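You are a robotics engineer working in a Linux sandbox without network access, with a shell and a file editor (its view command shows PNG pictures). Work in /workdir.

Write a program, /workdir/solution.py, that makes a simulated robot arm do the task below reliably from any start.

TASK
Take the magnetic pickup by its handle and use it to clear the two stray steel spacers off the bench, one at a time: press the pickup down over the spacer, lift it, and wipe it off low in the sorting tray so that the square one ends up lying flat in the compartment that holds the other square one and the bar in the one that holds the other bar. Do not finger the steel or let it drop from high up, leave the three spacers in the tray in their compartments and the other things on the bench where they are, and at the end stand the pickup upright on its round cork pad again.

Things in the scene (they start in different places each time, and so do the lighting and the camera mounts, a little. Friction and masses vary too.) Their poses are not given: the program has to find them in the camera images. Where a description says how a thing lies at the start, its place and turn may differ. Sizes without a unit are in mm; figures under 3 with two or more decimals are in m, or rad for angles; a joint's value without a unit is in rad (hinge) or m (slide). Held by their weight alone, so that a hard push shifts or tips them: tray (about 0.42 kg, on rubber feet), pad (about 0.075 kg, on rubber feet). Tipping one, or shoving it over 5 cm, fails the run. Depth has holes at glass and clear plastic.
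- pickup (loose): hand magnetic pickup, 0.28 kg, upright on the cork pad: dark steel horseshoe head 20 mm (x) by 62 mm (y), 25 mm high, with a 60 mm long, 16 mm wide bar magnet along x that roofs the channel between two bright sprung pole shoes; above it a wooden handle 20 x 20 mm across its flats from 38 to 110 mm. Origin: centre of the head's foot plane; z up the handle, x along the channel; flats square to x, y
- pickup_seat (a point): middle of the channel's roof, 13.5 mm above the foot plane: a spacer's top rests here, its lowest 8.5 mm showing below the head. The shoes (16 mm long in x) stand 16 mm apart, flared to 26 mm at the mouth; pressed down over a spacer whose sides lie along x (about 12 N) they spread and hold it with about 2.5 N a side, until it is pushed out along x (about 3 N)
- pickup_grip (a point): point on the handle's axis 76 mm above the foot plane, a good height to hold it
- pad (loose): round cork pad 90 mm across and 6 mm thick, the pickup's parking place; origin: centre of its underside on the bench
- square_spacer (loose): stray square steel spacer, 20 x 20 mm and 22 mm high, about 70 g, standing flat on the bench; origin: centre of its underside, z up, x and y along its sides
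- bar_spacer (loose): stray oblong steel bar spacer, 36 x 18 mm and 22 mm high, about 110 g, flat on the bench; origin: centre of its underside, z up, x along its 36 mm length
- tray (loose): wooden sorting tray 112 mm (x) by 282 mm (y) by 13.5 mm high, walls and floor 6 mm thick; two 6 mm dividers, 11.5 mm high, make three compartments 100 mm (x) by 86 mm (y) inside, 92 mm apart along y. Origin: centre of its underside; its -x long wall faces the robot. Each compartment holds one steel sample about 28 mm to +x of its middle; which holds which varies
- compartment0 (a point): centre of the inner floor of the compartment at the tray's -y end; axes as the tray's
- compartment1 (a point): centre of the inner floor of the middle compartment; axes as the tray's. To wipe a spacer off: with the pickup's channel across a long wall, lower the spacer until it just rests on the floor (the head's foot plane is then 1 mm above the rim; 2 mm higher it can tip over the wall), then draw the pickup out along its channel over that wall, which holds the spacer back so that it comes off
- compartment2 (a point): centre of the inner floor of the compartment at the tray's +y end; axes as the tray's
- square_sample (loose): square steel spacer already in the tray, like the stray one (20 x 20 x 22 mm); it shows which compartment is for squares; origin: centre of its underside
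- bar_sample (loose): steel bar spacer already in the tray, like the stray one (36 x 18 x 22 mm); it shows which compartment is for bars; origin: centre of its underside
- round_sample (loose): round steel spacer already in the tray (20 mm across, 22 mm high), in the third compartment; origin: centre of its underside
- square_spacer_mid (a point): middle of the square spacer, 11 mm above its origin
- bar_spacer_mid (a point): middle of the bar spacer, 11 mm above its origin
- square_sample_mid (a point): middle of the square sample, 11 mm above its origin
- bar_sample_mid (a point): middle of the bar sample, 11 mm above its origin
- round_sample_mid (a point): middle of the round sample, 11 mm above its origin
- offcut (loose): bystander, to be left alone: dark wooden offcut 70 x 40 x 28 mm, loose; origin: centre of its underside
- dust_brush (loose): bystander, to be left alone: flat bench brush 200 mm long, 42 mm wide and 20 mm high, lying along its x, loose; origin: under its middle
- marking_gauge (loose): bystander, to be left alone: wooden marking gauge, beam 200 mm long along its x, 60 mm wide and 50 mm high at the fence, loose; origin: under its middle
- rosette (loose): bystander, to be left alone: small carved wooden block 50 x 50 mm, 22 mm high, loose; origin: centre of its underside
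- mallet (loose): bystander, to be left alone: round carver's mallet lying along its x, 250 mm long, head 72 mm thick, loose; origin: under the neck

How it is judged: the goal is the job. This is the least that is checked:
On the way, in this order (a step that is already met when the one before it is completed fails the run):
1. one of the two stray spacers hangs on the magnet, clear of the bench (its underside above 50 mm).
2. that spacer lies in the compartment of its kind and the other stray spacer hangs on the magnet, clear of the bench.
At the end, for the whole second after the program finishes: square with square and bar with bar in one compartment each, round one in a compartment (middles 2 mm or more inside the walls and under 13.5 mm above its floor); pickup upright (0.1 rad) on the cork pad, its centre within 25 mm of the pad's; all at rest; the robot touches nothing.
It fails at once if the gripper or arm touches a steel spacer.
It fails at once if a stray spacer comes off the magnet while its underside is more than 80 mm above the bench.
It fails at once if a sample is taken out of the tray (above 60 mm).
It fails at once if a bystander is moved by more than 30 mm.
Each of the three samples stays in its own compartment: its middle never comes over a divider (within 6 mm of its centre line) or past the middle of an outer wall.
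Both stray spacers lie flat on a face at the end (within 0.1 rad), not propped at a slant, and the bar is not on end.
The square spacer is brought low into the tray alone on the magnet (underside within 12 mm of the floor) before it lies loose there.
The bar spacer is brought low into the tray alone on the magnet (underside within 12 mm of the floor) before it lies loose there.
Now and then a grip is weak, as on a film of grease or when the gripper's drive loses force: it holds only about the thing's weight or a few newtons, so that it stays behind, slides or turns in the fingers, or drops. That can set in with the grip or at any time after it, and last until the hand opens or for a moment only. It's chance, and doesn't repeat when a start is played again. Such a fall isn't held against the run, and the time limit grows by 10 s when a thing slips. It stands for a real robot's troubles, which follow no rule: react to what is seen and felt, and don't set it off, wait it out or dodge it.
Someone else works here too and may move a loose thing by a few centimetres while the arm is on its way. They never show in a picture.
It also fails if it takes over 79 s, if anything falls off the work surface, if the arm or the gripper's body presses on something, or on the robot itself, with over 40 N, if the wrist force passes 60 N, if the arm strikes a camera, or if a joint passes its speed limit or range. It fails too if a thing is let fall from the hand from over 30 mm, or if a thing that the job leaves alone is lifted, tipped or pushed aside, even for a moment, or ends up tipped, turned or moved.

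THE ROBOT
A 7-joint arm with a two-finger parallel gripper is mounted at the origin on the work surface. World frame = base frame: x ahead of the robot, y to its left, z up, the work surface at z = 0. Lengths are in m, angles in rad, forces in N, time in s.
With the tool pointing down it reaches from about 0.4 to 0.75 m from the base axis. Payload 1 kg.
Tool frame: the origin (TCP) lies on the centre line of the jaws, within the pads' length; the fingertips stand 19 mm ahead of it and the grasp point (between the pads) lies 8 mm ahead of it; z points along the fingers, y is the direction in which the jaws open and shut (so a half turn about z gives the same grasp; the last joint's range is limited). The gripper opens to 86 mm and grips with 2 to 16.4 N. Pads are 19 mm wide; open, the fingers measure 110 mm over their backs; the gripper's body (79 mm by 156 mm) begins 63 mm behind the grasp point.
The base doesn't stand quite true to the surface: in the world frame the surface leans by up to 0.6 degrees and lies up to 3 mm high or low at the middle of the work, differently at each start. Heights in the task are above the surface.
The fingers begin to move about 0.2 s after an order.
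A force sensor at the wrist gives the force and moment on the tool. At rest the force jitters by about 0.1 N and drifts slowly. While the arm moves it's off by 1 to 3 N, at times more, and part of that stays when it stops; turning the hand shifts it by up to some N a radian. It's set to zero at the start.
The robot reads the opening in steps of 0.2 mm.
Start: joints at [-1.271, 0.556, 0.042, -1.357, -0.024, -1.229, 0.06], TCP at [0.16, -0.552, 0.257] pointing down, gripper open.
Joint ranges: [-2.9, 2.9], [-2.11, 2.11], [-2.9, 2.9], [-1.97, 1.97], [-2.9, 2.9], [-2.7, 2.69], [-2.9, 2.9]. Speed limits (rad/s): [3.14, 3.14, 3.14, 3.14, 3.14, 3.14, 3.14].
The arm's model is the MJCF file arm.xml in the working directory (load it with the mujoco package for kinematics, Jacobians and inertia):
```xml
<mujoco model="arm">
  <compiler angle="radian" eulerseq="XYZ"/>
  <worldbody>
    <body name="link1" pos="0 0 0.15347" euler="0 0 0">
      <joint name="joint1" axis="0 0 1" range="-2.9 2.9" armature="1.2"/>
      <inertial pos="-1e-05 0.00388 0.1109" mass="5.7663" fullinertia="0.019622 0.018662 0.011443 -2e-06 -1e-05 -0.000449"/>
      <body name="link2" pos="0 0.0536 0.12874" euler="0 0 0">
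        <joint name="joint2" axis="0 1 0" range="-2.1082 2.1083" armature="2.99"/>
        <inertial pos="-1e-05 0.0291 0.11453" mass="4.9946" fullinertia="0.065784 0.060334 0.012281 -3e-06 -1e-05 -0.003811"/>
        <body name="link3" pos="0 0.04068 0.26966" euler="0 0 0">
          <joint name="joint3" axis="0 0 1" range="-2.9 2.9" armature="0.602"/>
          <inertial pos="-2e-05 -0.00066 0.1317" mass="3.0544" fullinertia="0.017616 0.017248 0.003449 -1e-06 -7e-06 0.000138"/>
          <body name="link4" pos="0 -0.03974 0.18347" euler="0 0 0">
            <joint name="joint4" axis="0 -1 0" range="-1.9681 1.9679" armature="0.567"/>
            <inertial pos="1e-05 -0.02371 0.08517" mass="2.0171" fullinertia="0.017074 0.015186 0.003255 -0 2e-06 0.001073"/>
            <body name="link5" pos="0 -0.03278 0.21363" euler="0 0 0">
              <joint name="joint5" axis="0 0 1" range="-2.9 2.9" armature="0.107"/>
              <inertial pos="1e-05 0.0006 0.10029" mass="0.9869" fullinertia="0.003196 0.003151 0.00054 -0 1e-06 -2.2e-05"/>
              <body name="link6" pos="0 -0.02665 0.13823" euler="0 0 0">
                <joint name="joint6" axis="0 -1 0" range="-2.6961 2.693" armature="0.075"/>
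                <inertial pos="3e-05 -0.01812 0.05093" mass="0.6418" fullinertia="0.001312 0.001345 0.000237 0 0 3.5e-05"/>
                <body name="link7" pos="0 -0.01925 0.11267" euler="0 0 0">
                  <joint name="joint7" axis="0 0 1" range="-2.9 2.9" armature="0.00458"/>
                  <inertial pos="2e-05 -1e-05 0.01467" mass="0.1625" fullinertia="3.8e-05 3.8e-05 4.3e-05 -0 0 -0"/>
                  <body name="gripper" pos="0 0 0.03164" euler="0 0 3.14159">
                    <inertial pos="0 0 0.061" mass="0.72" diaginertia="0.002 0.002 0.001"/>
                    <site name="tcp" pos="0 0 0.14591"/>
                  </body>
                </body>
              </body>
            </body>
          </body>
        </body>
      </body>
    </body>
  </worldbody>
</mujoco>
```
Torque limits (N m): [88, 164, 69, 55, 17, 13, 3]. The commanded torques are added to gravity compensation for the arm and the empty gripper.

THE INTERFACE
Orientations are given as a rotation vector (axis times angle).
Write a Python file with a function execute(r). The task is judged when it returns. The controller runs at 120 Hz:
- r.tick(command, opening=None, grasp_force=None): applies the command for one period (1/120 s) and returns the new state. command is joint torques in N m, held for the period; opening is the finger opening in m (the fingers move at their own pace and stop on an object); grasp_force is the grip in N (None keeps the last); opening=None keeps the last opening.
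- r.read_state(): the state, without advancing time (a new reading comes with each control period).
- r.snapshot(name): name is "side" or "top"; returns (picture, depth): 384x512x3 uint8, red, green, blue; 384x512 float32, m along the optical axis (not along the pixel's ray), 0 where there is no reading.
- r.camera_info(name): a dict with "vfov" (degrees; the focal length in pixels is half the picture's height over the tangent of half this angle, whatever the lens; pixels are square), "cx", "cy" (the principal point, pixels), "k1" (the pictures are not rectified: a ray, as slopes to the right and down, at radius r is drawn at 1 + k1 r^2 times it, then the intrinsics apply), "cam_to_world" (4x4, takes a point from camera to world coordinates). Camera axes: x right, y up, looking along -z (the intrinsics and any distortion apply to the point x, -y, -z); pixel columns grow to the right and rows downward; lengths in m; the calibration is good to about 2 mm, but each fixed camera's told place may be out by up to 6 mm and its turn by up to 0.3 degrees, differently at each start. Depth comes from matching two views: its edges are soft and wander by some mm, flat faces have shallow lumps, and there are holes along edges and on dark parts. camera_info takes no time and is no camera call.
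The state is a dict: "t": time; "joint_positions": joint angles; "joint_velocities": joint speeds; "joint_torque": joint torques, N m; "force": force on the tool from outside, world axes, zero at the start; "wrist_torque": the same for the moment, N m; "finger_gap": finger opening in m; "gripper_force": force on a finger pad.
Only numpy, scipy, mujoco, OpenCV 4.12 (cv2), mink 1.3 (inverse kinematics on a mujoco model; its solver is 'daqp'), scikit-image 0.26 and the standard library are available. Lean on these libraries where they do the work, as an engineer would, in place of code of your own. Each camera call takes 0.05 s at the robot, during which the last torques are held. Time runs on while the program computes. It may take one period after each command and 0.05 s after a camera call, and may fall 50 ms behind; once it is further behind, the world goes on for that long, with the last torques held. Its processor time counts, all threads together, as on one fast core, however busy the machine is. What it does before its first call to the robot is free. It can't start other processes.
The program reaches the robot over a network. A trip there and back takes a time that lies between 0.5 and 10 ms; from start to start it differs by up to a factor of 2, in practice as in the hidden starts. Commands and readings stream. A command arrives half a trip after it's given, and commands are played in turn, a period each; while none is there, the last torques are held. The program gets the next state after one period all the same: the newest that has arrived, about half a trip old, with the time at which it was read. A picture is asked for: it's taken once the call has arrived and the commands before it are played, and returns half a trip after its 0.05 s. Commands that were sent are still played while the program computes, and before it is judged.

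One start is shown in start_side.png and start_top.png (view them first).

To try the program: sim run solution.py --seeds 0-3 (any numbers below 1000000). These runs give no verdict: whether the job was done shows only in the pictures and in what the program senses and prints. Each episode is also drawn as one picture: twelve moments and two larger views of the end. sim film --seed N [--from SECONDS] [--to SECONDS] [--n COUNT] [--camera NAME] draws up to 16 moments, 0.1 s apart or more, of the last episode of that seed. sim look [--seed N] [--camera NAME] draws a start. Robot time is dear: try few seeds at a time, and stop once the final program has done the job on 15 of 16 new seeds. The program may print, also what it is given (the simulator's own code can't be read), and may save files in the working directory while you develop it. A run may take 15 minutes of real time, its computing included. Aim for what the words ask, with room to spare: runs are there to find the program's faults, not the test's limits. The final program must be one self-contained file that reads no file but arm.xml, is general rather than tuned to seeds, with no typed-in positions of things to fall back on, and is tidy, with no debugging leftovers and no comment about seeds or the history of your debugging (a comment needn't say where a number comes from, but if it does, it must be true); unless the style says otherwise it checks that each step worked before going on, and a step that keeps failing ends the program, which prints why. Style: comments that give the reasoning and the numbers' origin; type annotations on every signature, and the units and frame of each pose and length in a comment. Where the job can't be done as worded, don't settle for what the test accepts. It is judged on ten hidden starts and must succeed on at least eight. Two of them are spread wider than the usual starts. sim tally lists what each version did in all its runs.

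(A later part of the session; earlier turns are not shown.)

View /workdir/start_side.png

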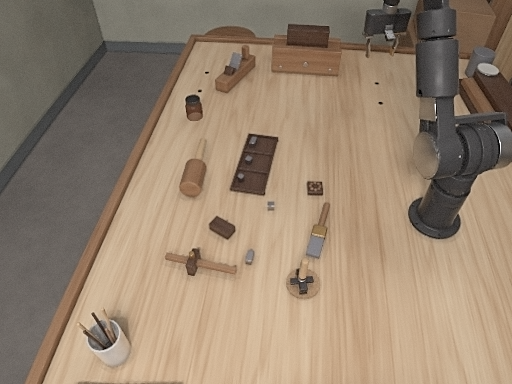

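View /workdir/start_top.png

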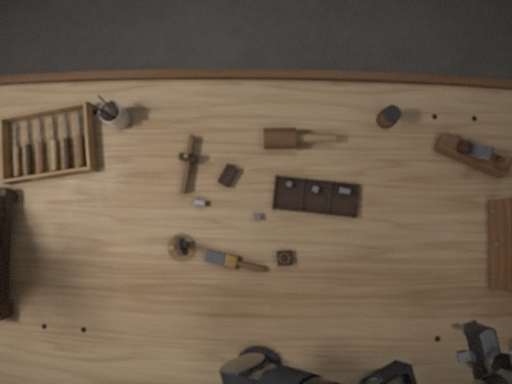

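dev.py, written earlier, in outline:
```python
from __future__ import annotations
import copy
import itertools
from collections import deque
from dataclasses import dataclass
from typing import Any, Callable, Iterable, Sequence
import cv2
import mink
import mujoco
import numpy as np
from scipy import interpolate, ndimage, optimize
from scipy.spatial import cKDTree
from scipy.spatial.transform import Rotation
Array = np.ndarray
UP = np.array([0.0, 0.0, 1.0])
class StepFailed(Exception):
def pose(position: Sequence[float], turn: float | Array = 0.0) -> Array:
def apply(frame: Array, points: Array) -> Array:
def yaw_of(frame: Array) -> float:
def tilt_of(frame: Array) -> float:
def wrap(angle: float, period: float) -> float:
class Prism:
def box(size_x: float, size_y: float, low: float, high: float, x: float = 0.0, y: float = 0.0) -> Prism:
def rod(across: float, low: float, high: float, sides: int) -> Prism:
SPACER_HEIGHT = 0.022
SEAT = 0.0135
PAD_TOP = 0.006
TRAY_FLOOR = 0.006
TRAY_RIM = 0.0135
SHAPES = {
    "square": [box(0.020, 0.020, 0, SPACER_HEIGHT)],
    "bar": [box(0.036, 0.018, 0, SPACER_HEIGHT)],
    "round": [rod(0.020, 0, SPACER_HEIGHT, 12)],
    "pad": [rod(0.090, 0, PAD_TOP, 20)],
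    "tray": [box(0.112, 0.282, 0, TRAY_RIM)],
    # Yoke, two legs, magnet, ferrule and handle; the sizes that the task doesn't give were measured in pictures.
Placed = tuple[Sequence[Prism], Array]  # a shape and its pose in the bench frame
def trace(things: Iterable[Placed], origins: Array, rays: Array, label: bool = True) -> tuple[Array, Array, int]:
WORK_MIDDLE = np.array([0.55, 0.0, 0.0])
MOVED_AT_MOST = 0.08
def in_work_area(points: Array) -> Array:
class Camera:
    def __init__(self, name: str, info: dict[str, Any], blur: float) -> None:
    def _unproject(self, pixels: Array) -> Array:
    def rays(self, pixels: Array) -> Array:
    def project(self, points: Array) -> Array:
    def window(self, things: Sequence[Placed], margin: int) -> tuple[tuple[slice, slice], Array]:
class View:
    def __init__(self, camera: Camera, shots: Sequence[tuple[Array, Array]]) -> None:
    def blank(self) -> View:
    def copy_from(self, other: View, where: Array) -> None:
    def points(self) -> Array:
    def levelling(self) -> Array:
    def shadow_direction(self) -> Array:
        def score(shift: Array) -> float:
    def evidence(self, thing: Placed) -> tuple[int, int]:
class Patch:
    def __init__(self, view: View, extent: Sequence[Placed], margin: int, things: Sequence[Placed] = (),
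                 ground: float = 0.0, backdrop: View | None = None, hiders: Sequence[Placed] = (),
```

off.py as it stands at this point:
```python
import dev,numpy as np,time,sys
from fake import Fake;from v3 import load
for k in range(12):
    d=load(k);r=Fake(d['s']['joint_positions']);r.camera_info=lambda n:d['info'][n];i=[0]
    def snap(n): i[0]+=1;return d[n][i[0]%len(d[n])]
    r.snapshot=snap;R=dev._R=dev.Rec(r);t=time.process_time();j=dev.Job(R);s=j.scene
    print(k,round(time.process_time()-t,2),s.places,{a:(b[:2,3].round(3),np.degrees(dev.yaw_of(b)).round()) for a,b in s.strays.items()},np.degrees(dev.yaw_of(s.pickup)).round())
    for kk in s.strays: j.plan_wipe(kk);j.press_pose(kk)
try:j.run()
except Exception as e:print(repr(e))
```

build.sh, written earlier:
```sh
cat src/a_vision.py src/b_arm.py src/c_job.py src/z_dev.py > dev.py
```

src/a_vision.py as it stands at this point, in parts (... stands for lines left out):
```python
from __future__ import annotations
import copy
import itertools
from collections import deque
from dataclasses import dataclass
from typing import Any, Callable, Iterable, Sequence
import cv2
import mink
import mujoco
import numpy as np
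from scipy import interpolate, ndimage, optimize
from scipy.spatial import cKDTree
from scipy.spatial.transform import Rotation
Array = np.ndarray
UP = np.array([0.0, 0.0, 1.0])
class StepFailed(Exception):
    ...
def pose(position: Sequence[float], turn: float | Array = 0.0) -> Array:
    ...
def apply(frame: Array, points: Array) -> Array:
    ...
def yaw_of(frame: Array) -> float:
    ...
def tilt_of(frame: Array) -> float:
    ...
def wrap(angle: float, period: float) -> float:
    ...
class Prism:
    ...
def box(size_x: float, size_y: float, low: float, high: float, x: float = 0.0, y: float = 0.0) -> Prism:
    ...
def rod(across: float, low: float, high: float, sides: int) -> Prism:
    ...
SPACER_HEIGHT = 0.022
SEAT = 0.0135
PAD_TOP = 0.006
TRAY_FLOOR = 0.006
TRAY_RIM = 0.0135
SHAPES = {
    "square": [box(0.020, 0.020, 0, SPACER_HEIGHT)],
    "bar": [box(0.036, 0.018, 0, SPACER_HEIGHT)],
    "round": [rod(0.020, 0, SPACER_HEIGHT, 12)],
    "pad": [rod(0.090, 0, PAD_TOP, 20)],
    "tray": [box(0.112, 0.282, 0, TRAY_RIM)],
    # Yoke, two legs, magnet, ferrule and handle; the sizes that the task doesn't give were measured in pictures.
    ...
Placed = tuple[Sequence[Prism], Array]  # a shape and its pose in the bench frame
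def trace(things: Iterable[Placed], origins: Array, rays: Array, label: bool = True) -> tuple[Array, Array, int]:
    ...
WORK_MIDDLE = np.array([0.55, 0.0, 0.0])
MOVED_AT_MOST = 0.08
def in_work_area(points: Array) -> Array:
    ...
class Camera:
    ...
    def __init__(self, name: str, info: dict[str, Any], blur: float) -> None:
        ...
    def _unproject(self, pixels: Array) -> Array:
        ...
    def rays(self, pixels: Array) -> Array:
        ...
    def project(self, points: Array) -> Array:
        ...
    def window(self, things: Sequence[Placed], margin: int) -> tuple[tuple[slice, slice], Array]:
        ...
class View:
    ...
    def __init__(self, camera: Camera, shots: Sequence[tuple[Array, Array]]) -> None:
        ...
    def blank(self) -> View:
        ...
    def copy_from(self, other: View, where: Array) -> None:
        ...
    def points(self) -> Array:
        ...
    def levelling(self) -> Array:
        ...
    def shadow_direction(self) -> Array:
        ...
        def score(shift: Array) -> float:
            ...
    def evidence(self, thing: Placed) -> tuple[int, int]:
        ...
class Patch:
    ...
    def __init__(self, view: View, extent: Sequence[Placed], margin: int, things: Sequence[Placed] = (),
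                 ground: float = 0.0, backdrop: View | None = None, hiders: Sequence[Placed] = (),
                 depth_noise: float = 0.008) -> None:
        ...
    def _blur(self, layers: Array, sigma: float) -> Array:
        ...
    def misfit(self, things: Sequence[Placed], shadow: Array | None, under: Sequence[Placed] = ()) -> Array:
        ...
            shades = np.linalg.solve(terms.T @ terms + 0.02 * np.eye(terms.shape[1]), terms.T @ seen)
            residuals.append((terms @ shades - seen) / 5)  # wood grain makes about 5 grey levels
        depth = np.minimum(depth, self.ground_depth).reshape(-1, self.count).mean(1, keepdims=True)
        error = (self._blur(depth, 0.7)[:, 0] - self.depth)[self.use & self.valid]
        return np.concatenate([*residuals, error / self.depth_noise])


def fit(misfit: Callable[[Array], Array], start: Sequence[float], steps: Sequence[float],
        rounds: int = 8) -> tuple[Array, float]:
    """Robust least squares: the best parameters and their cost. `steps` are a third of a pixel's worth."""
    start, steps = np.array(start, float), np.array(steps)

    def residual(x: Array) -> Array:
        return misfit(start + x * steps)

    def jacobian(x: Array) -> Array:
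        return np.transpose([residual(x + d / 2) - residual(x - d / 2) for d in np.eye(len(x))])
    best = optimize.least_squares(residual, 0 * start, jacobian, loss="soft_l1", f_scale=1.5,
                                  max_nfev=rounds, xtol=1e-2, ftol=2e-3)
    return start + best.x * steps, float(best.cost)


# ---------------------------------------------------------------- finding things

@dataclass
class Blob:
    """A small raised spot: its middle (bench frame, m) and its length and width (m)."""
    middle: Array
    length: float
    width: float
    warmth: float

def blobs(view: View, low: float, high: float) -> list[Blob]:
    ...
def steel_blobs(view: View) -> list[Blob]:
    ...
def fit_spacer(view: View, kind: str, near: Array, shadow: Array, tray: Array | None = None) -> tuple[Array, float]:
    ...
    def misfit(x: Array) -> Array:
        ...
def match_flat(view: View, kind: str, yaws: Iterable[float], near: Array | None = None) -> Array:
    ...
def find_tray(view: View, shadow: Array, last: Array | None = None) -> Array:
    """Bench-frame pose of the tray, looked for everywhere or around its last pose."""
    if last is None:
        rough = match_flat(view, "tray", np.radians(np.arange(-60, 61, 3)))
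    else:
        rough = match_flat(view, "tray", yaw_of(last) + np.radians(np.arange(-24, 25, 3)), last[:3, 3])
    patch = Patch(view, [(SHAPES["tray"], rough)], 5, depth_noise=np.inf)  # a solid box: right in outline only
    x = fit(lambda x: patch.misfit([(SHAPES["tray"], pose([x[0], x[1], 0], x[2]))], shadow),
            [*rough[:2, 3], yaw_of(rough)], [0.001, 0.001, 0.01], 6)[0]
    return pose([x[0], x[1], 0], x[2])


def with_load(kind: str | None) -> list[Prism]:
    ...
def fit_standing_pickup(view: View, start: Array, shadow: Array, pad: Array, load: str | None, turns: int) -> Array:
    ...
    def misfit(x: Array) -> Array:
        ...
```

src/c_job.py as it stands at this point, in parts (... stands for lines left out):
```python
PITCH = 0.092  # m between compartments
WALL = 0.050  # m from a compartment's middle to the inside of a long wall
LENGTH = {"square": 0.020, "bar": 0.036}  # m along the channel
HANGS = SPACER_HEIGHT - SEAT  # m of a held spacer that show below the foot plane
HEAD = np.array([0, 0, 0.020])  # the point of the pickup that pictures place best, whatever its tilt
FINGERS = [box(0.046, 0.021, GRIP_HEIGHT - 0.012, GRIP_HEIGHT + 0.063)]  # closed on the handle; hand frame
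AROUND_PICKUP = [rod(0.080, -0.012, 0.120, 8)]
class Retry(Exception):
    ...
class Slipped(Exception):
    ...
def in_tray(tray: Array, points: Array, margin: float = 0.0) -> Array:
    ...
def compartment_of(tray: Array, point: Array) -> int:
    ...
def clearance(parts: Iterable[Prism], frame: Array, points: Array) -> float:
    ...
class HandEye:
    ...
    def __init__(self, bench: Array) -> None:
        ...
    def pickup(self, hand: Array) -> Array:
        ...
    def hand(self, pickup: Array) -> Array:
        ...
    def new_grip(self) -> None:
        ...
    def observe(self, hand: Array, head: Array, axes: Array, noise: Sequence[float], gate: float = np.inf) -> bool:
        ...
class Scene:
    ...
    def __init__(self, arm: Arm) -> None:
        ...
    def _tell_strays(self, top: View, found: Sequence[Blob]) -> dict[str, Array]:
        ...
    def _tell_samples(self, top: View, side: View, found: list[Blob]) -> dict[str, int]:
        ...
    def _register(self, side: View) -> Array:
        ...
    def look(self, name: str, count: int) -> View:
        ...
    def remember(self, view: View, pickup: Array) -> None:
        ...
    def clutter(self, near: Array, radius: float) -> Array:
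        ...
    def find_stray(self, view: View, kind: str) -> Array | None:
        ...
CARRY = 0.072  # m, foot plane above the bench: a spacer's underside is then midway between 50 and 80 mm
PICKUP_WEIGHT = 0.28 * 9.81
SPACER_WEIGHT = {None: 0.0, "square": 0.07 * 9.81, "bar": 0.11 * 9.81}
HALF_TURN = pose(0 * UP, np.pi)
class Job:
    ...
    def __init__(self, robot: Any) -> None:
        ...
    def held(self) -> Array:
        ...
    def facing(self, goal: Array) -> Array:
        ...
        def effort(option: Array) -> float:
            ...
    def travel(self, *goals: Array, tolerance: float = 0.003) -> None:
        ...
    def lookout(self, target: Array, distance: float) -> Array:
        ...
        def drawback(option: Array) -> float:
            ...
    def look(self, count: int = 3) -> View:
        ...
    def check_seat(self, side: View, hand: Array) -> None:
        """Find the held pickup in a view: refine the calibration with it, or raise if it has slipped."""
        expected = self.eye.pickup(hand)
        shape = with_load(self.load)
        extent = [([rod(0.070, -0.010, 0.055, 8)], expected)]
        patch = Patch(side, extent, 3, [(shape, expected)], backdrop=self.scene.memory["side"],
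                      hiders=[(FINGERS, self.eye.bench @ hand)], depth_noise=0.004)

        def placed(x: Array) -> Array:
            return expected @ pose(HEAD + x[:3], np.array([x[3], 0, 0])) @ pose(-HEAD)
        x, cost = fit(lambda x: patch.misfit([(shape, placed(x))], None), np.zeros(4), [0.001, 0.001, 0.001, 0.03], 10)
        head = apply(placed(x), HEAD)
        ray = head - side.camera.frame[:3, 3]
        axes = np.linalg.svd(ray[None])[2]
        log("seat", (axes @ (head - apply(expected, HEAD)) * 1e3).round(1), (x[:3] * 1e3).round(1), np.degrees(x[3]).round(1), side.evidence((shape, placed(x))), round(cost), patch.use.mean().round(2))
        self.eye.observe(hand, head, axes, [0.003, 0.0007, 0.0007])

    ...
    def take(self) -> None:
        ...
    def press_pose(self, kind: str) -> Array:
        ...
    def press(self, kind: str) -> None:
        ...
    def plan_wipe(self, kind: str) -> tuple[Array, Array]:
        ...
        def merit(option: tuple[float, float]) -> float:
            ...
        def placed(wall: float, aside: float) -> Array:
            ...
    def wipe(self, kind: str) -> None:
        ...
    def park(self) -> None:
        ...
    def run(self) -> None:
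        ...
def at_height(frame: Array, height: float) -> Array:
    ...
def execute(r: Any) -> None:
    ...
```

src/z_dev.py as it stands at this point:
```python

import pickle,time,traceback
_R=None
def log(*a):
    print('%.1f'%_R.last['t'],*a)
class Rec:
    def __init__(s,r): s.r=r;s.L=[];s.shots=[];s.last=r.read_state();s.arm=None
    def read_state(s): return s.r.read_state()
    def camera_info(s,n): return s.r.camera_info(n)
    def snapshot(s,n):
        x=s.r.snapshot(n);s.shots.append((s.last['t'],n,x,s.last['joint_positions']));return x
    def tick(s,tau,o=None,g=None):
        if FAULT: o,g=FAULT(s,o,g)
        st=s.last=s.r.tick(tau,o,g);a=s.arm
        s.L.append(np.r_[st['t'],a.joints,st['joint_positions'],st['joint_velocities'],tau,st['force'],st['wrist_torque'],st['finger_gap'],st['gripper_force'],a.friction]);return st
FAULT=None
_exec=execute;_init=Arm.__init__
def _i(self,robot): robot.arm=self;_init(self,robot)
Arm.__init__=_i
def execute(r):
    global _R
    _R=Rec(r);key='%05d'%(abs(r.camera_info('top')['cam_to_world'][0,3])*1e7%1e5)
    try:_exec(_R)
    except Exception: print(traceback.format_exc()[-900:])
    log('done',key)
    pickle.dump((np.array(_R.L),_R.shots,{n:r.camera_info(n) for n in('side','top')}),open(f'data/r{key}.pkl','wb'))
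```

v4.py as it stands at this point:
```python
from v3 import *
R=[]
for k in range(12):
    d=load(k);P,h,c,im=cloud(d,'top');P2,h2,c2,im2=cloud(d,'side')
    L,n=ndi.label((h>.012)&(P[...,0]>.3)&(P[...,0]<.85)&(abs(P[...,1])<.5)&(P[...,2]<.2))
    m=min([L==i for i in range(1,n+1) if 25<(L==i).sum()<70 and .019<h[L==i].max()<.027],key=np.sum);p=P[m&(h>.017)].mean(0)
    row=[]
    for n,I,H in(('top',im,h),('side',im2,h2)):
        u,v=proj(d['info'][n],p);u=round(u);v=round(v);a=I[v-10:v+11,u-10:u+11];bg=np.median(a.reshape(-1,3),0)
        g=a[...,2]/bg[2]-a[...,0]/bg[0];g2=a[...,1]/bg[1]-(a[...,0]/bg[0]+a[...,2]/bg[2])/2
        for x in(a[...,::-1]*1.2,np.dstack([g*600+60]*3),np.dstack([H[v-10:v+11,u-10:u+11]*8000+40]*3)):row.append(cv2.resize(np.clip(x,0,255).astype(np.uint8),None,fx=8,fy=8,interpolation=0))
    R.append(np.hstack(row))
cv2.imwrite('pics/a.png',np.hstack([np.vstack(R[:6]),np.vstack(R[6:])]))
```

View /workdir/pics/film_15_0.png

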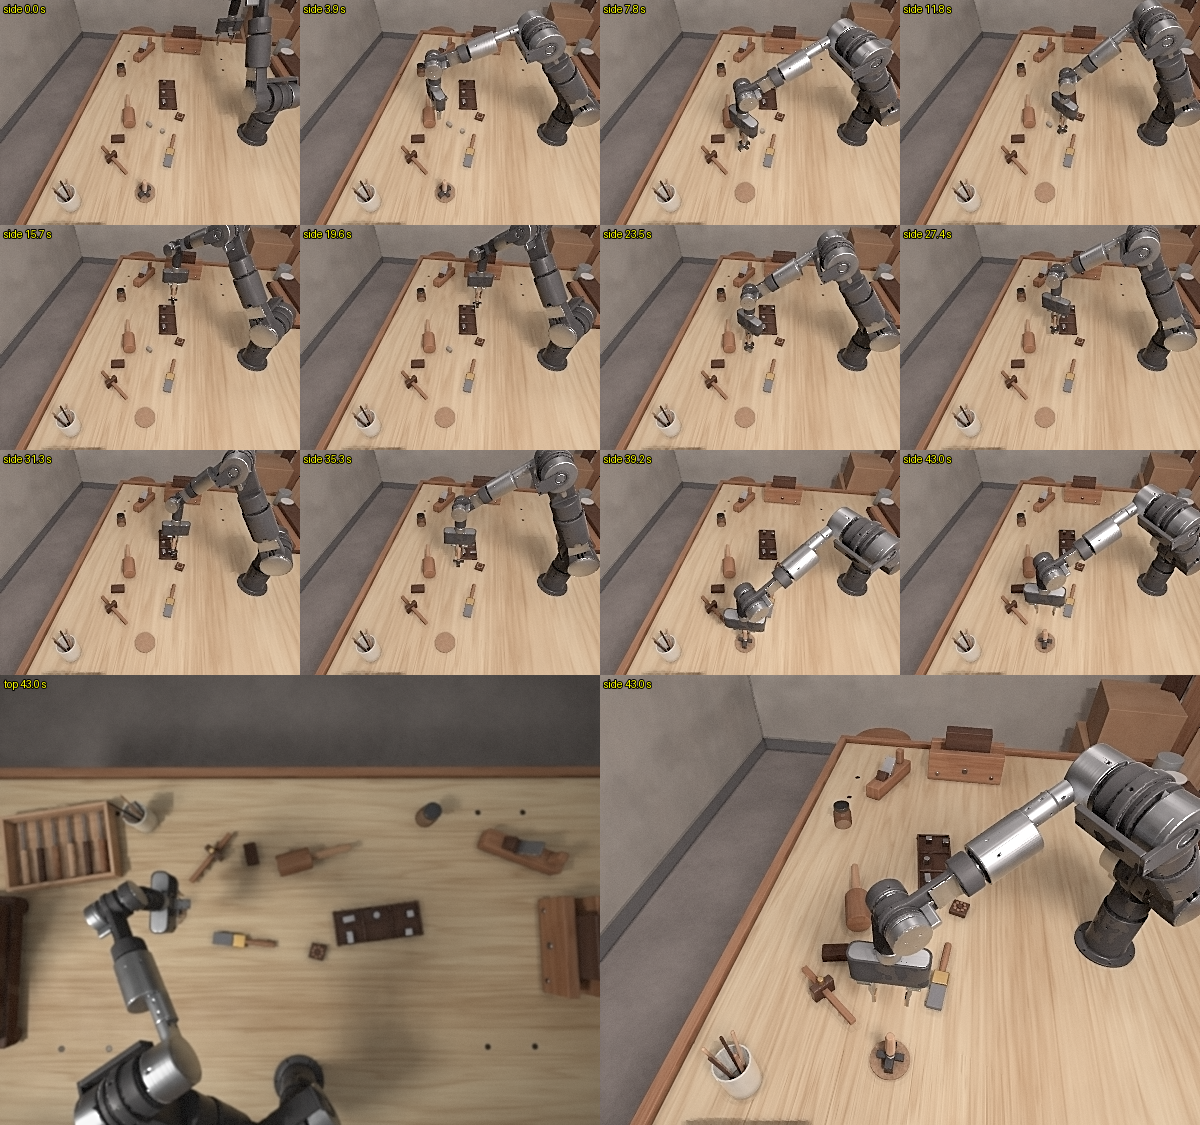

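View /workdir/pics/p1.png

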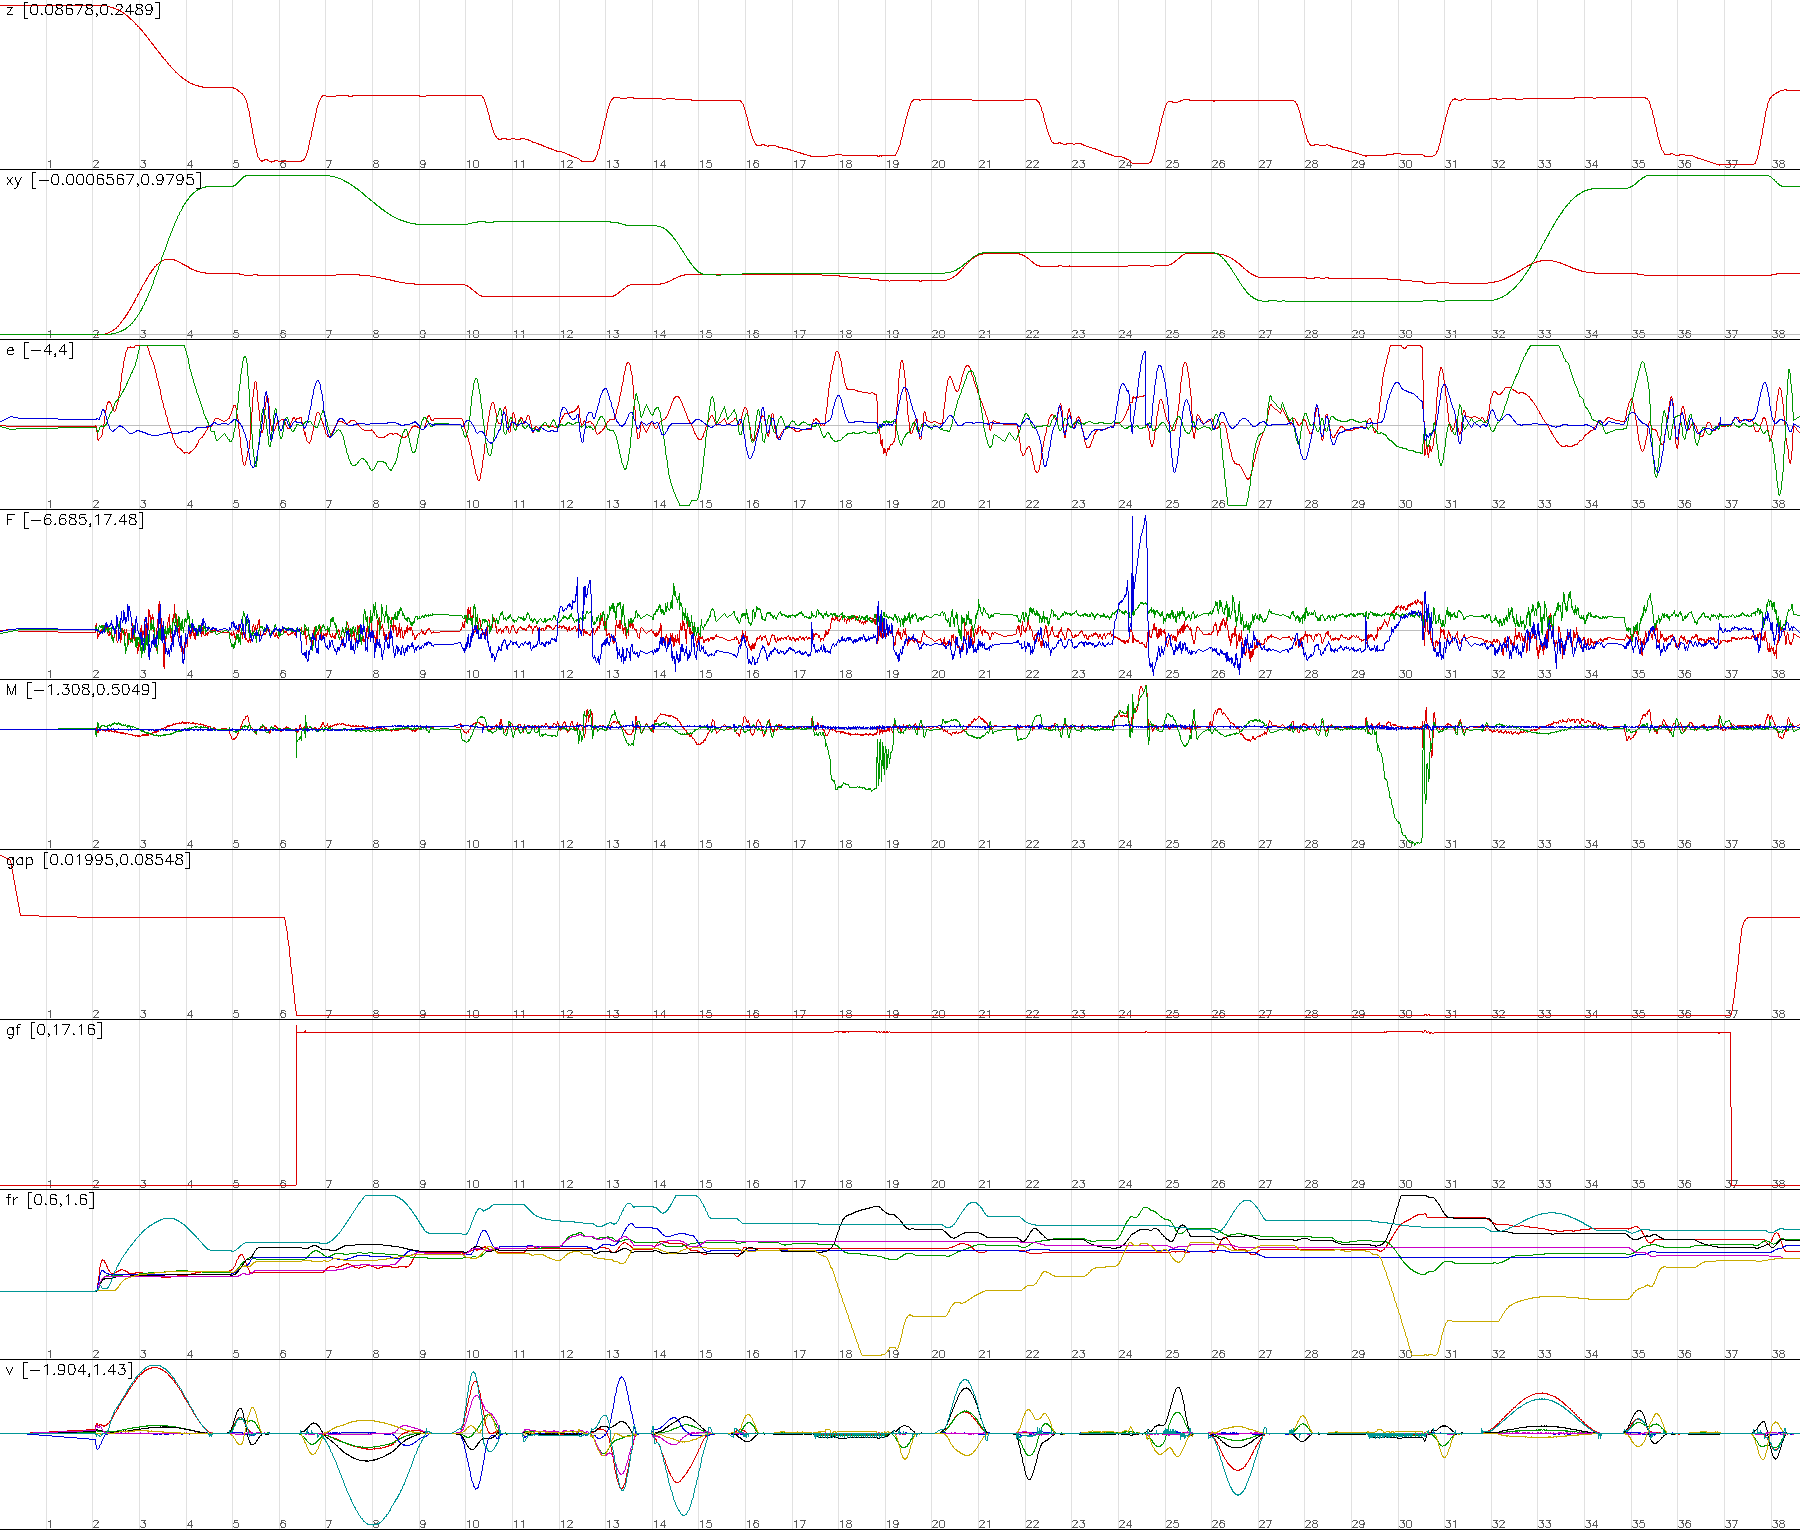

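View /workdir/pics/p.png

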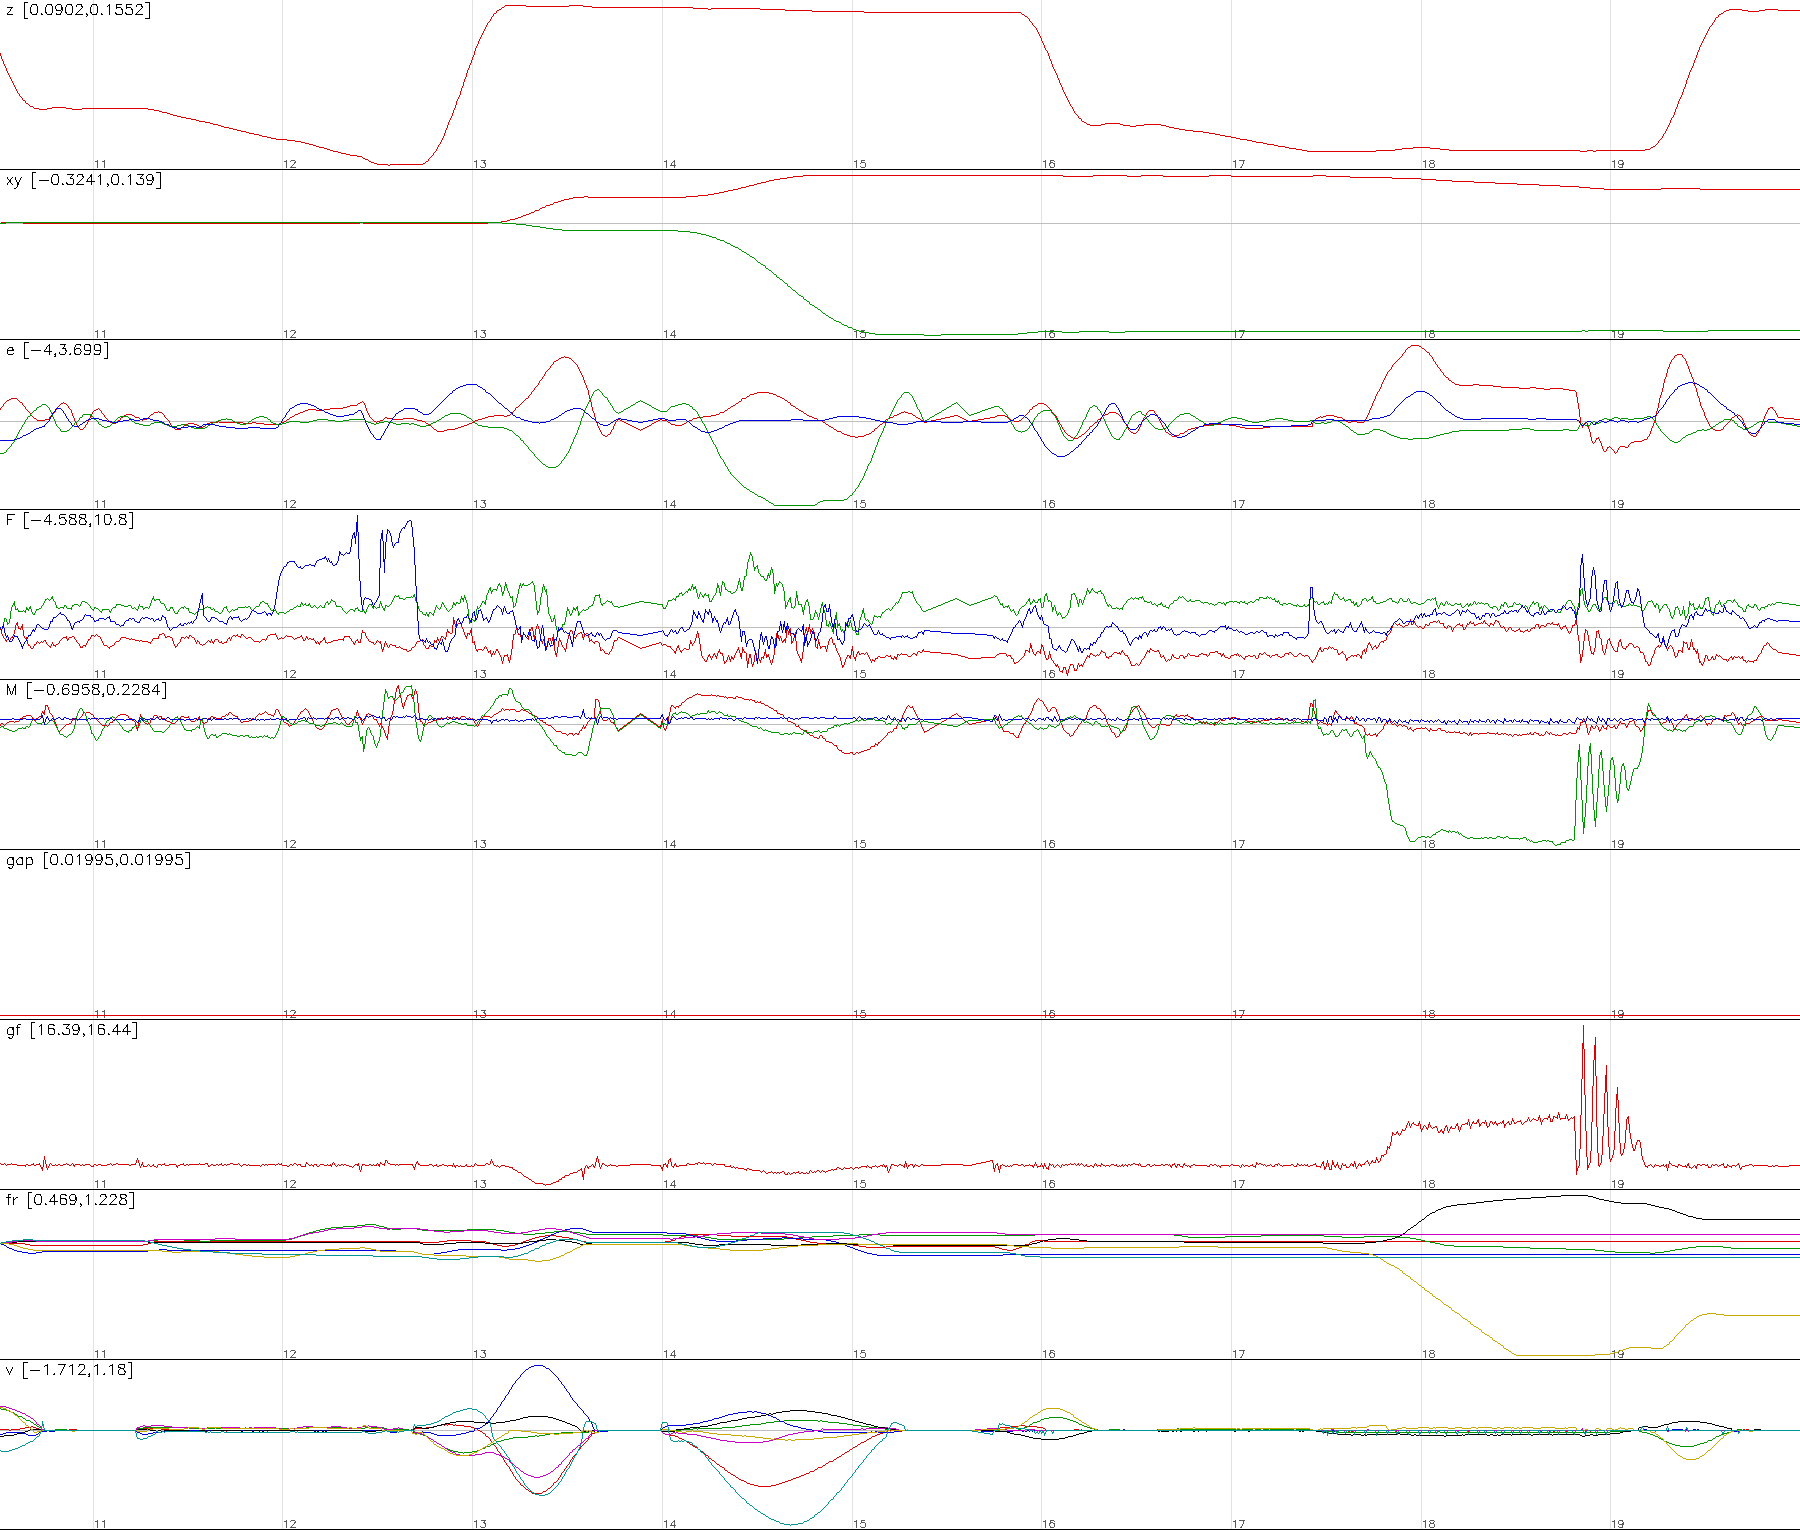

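```bash
cd /workdir; python - <<'E'
s=open('src/a_vision.py').read()
a=s.index("def fit(misfit");b=s.index("# ---------------------------------------------------------------- finding things")
s=s[:a]+'''def fit(misfit: Callable[[Array], Array], start: Sequence[float], steps: Sequence[float],
        scales: Sequence[float] = (3, 1)) -> tuple[Array, float]:
    """Robust least squares: the best parameters and their cost. `steps` are a third of a pixel's worth.

    Renderings have sharp edges, so slopes are first taken over wide steps, which see further.
    """
    best, cost = np.array(start, float), np.inf
    for scale in scales:
        def residual(x: Array, origin: Array = best, unit: Array = np.array(steps) * scale) -> Array:
            return misfit(origin + x * unit)

        def jacobian(x: Array) -> Array:
            return np.transpose([residual(x + d / 2) - residual(x - d / 2) for d in np.eye(len(x))])
        result = optimize.least_squares(residual, 0 * best, jacobian, loss="soft_l1", f_scale=1.5, x_scale=2.0,
                                        max_nfev=7, xtol=0.03, ftol=3e-4)
        best, cost = best + result.x * steps * scale, float(result.cost)
    return best, cost


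'''+s[b:]
s=s.replace("[0.001, 0.001, 0.01], 6)","[0.001, 0.001, 0.01])")
open('src/a_vision.py','w').write(s)
s=open('src/c_job.py').read()
s=s.replace("0.03], 10)","0.03])")
open('src/c_job.py','w').write(s)
E
sh build.sh; cat > rep.py <<'E'
import dev,numpy as np,time,sys,pickle,cv2
from dev import *
np.set_printoptions(suppress=True,linewidth=170)
R=[]
for key in sys.argv[1:]:
    L,shots,info=pickle.load(open(f'data/r{key}.pkl','rb'))
    G=[]
    for s in shots:
        if G and G[-1][0][:2]==s[:2]:G[-1].append(s)
        else:G.append([s])
    class Rb:
        last=dict(t=0,joint_positions=L[0,8:15],joint_velocities=np.zeros(7),force=np.zeros(3),finger_gap=.02)
        def read_state(s):return s.last
        def camera_info(s,n):return info[n]
        def tick(s,*a):return s.last
        def snapshot(s,n):
            x=G[0].pop(0);assert x[1]==n
            if not G[0]:G.pop(0)
            s.last=dict(s.last,t=x[0],joint_positions=x[3]);return x[2]
    r=dev._R=Rb();j=Job(r);sc=j.scene;sc.look('side',3);j.eye.new_grip()
    i=np.argmax(L[:,36]>10)+10;h=j.arm.hand_at(L[i,8:15]);j.eye.observe(h,apply(sc.pickup,HEAD),sc.pickup[:3,1:3].T,[.001,.0005])
    a,b=sorted(sc.strays,key=lambda k:-sc.strays[k][1,3]);obs=[]
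    old=Patch.misfit
    def mf(s,*a):
        x=old(s,*a);global last;last=(s,x,a);return x
    Patch.misfit=mf
    for ld in(None,a,a,None,None,b,b,None,None):
        j.load=ld;t=time.process_time();v=j.look(len(G[0]));t=time.process_time()-t
        pa,x,ar=last;obs.append((j.arm.hand(),ar[0][0][1]))
        im=np.zeros(pa.size);im.ravel()[pa.use]=x[:pa.use.sum()]*5;bb=pa.brightness.reshape(pa.size);R.append(cv2.resize(np.vstack([bb,(im+bb)*pa.use.reshape(pa.size)]),(220,480),interpolation=0))
        t2=time.process_time();T=find_tray(v,sc.shadow,sc.tray);print('      tray',((T-sc.tray)[:2,3]*1e3).round(1),round(t,2),round(time.process_time()-t2,2),j.held()[:2,3].round(2),np.degrees(yaw_of(j.held())).round(),(j.eye.grip[:3,3]*1e3).round(1))
    Patch.misfit=old
    def res(x):return np.array([apply(pose(WORK_MIDDLE+x[:3],x[3:6])@pose(-WORK_MIDDLE)@sc.bench@h@pose(x[6:9]),HEAD)-apply(p,HEAD) for h,p in obs]).ravel()*1e3
    o=optimize.least_squares(lambda x:np.r_[res(x),x*100],np.zeros(9));print((o.x*1e3).round(1));print(res(o.x).reshape(-1,3).T.round(1))
cv2.imwrite('pics/a.png',(np.vstack([np.hstack(R[i:i+9]) for i in range(0,len(R),9)])*1.2).clip(0,255).astype(np.uint8))
E
OMP_NUM_THREADS=1 python rep.py 93217 18402; OMP_NUM_THREADS=1 python off.py | grep -v plan
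```

View /workdir/pics/a.png

```text
9.1 seat [-0.4  2.4  0.4] [ 1.   1.9 -1.2] -1.5 (245, 39) 3123 0.76
      tray [0.9 1.5] 0.1 0.08 [0.53 0.02] -38.0 [ 0.   1.8 -0.4]
13.8 seat [-0.3  0.5  0.6] [ 0.7  0.3 -0.2] -1.1 (259, 51) 3457 0.76
      tray [0.9 1.5] 0.08 0.09 [0.53 0.02] -38.0 [ 0.   1.9 -0.4]
15.5 seat [-4.1 -1.1  1.2] [-0.7 -4.2 -1.1] 0.9 (134, 29) 1861 0.8
      tray [1.  1.2] 0.09 0.09 [ 0.47 -0.36] 7.0 [ 0.   1.5 -0.1]
20.5 seat [ 4.5 -2.  -1. ] [ 1.7 -4.1 -2.4] 5.5 (108, 23) 1954 0.78
      tray [0.9 1.5] 0.07 0.09 [ 0.44 -0.36] 7.0 [ 0.   0.3 -0.2]
22.3 seat [-3.3 -0.1  0.1] [ 1.5 -1.9 -2.3] -0.9 (221, 37) 3217 0.79
      tray [0.9 1.4] 0.09 0.09 [ 0.58 -0.02] -32.0 [ 0.   0.2 -0.3]
26.9 seat [-1.7  0.2 -0.4] [ 0.5 -0.7 -1.6] -1.2 (250, 39) 2969 0.78
      tray [0.9 1.4] 0.09 0.09 [ 0.58 -0.02] -32.0 [ 0.   0.2 -0.3]
28.6 seat [-0.8  0.6  0.1] [-0.4  0.8  0.3] 3.1 (214, 21) 2099 0.79
      tray [1.  1.1] 0.1 0.1 [ 0.45 -0.17] 7.0 [ 0.   0.5 -0.3]
34.0 seat [ 2.5 -0.7  0.5] [-0.2 -2.4 -1. ] 4.9 (152, 34) 2778 0.76
      tray [0.7 1.2] 0.06 0.1 [ 0.41 -0.17] 7.0 [ 0.   0.5 -0.3]
37.1 seat [ 0.2 -0.7  1.1] [ 0.6 -0.9  0.8] -1.1 (321, 53) 4664 0.7
      tray [-0.5  2.7] 0.08 0.09 [0.55 0.33] -0.0 [ 0.   0.1 -0.5]
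[ 4.9 -1.6 -0.7  4.   4.7 -0.4 -3.6  0.1 -0.7]
[[ 0.5 -0.2  0.2 -0.4 -0.2 -0.3 -0.3  0.6  0.1]
 [-0.8 -1.8  0.9  1.7  2.3  0.7 -2.4  0.1 -0.7]
 [-0.2 -0.7 -0.6  0.5  1.   0.5 -1.1  0.8 -0.3]]
9.3 seat [ 0.6  5.4 -3.1] [-3.1  4.3 -3.3] -2.3 (287, 27) 3619 0.74
      tray [-0.5 -2.4] 0.09 0.08 [0.47 0.13] -46.0 [ 0.   4.6 -0.6]
13.8 seat [ 1.1 -2.4  0.7] [ 0.2 -1.4  2.3] -0.8 (297, 28) 3704 0.77
      tray [-0.3 -2.4] 0.11 0.09 [0.47 0.12] -46.0 [ 0.   4.  -0.3]
15.4 seat [ 2.3 -0.2  1.7] [0.8 0.9 2.6] -2.4 (201, 31) 1810 0.81
      tray [0.4 8.9] 0.09 0.08 [ 0.53 -0.18] -5.0 [0.  3.8 0.3]
19.9 seat [-3.2 -0.9  0.7] [ 0.1 -3.1 -1.2] 2.8 (146, 25) 2592 0.8
      tray [-0.7 -3. ] 0.07 0.12 [ 0.49 -0.17] -4.0 [0.  3.6 0.3]
21.3 seat [-1.8  0.  -0. ] [ 0.8 -1.  -1.3] -2.5 (231, 29) 3985 0.81
      tray [-0.3 -2.8] 0.09 0.08 [ 0.66 -0.04] -28.0 [0.  3.5 0.2]
25.7 seat [-0.2 -0.6  0.4] [ 0.2 -0.6  0.4] -1.4 (244, 27) 2949 0.82
      tray [-0.2 -2.5] 0.06 0.08 [ 0.66 -0.04] -27.0 [0.  3.5 0.2]
27.3 seat [-1.8 -1.2 -0.2] [-0.9 -1.9 -0.6] 4.3 (133, 26) 1474 0.8
      tray [-1.3 -3.9] 0.09 0.09 [ 0.51 -0.34] -4.0 [0.  3.5 0.3]
31.5 seat [ 1.3  0.3 -0.1] [0.1 1.2 0.5] 1.7 (129, 34) 2049 0.78
      tray [-1.4 -3.4] 0.07 0.08 [ 0.48 -0.34] -5.0 [0.  3.5 0.3]
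34.5 seat [-2.4 -0.9  0.6] [ 0.3 -2.1 -1.6] -3.9 (285, 53) 4564 0.72
      tray [-0.1 -1.4] 0.09 0.08 [0.54 0.35] -0.0 [0.  3.4 0.1]
[ 0.3  1.9  0.2 -4.2 -2.5 -1.2 -1.5  2.9 -0. ]
[[ 0.1  0.4 -0.  -0.2 -0.5 -0.4  0.3  0.   0.1]
 [-0.1  0.  -1.8  1.1  0.1  0.2  0.6 -1.4  1.3]
 [ 2.9 -2.3 -1.6  1.   1.  -0.8  1.  -0.9 -0.3]]
0 2.26 {'square': -1, 'bar': 1} {'square': (array([0.49 , 0.063]), np.float64(51.0)), 'bar': (array([0.569, 0.026]), np.float64(141.0))} 139.0
1 2.44 {'square': -1, 'bar': 1} {'square': (array([ 0.582, -0.038]), np.float64(-27.0)), 'bar': (array([0.396, 0.145]), np.float64(101.0))} 3.0
2 2.37 {'square': 0, 'bar': -1} {'square': (array([0.47 , 0.258]), np.float64(71.0)), 'bar': (array([0.512, 0.008]), np.float64(-12.0))} 153.0
3 2.44 {'square': -1, 'bar': 1} {'square': (array([0.444, 0.193]), np.float64(16.0)), 'bar': (array([ 0.588, -0.042]), np.float64(55.0))} 159.0
4 2.53 {'square': 0, 'bar': 1} {'square': (array([0.624, 0.109]), np.float64(33.0)), 'bar': (array([0.53 , 0.266]), np.float64(68.0))} 180.0
5 2.43 {'square': 0, 'bar': -1} {'square': (array([ 0.616, -0.072]), np.float64(21.0)), 'bar': (array([0.568, 0.063]), np.float64(87.0))} 2.0
6 2.44 {'square': 1, 'bar': 0} {'square': (array([0.56 , 0.169]), np.float64(12.0)), 'bar': (array([0.557, 0.032]), np.float64(163.0))} 27.0
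7 2.24 {'square': 1, 'bar': -1} {'square': (array([ 0.54, -0.09]), np.float64(74.0)), 'bar': (array([0.693, 0.119]), np.float64(-38.0))} -17.0
8 2.45 {'square': -1, 'bar': 0} {'square': (array([0.531, 0.202]), np.float64(11.0)), 'bar': (array([0.497, 0.024]), np.float64(64.0))} 145.0
9 2.24 {'square': -1, 'bar': 1} {'square': (array([ 0.481, -0.139]), np.float64(32.0)), 'bar': (array([0.516, 0.197]), np.float64(40.0))} 161.0
10 2.25 {'square': 1, 'bar': -1} {'square': (array([ 0.617, -0.083]), np.float64(3.0)), 'bar': (array([0.407, 0.147]), np.float64(-7.0))} -14.0
11 2.41 {'square': -1, 'bar': 0} {'square': (array([0.433, 0.056]), np.float64(54.0)), 'bar': (array([0.433, 0.23 ]), np.float64(89.0))} 2.0
2.2 take [0.4472 0.3377 0.006 ] -177.1 False
3.9 gap 0.08
Slipped("the jaws closed to 80.0 mm, not on the handle's flats")
```

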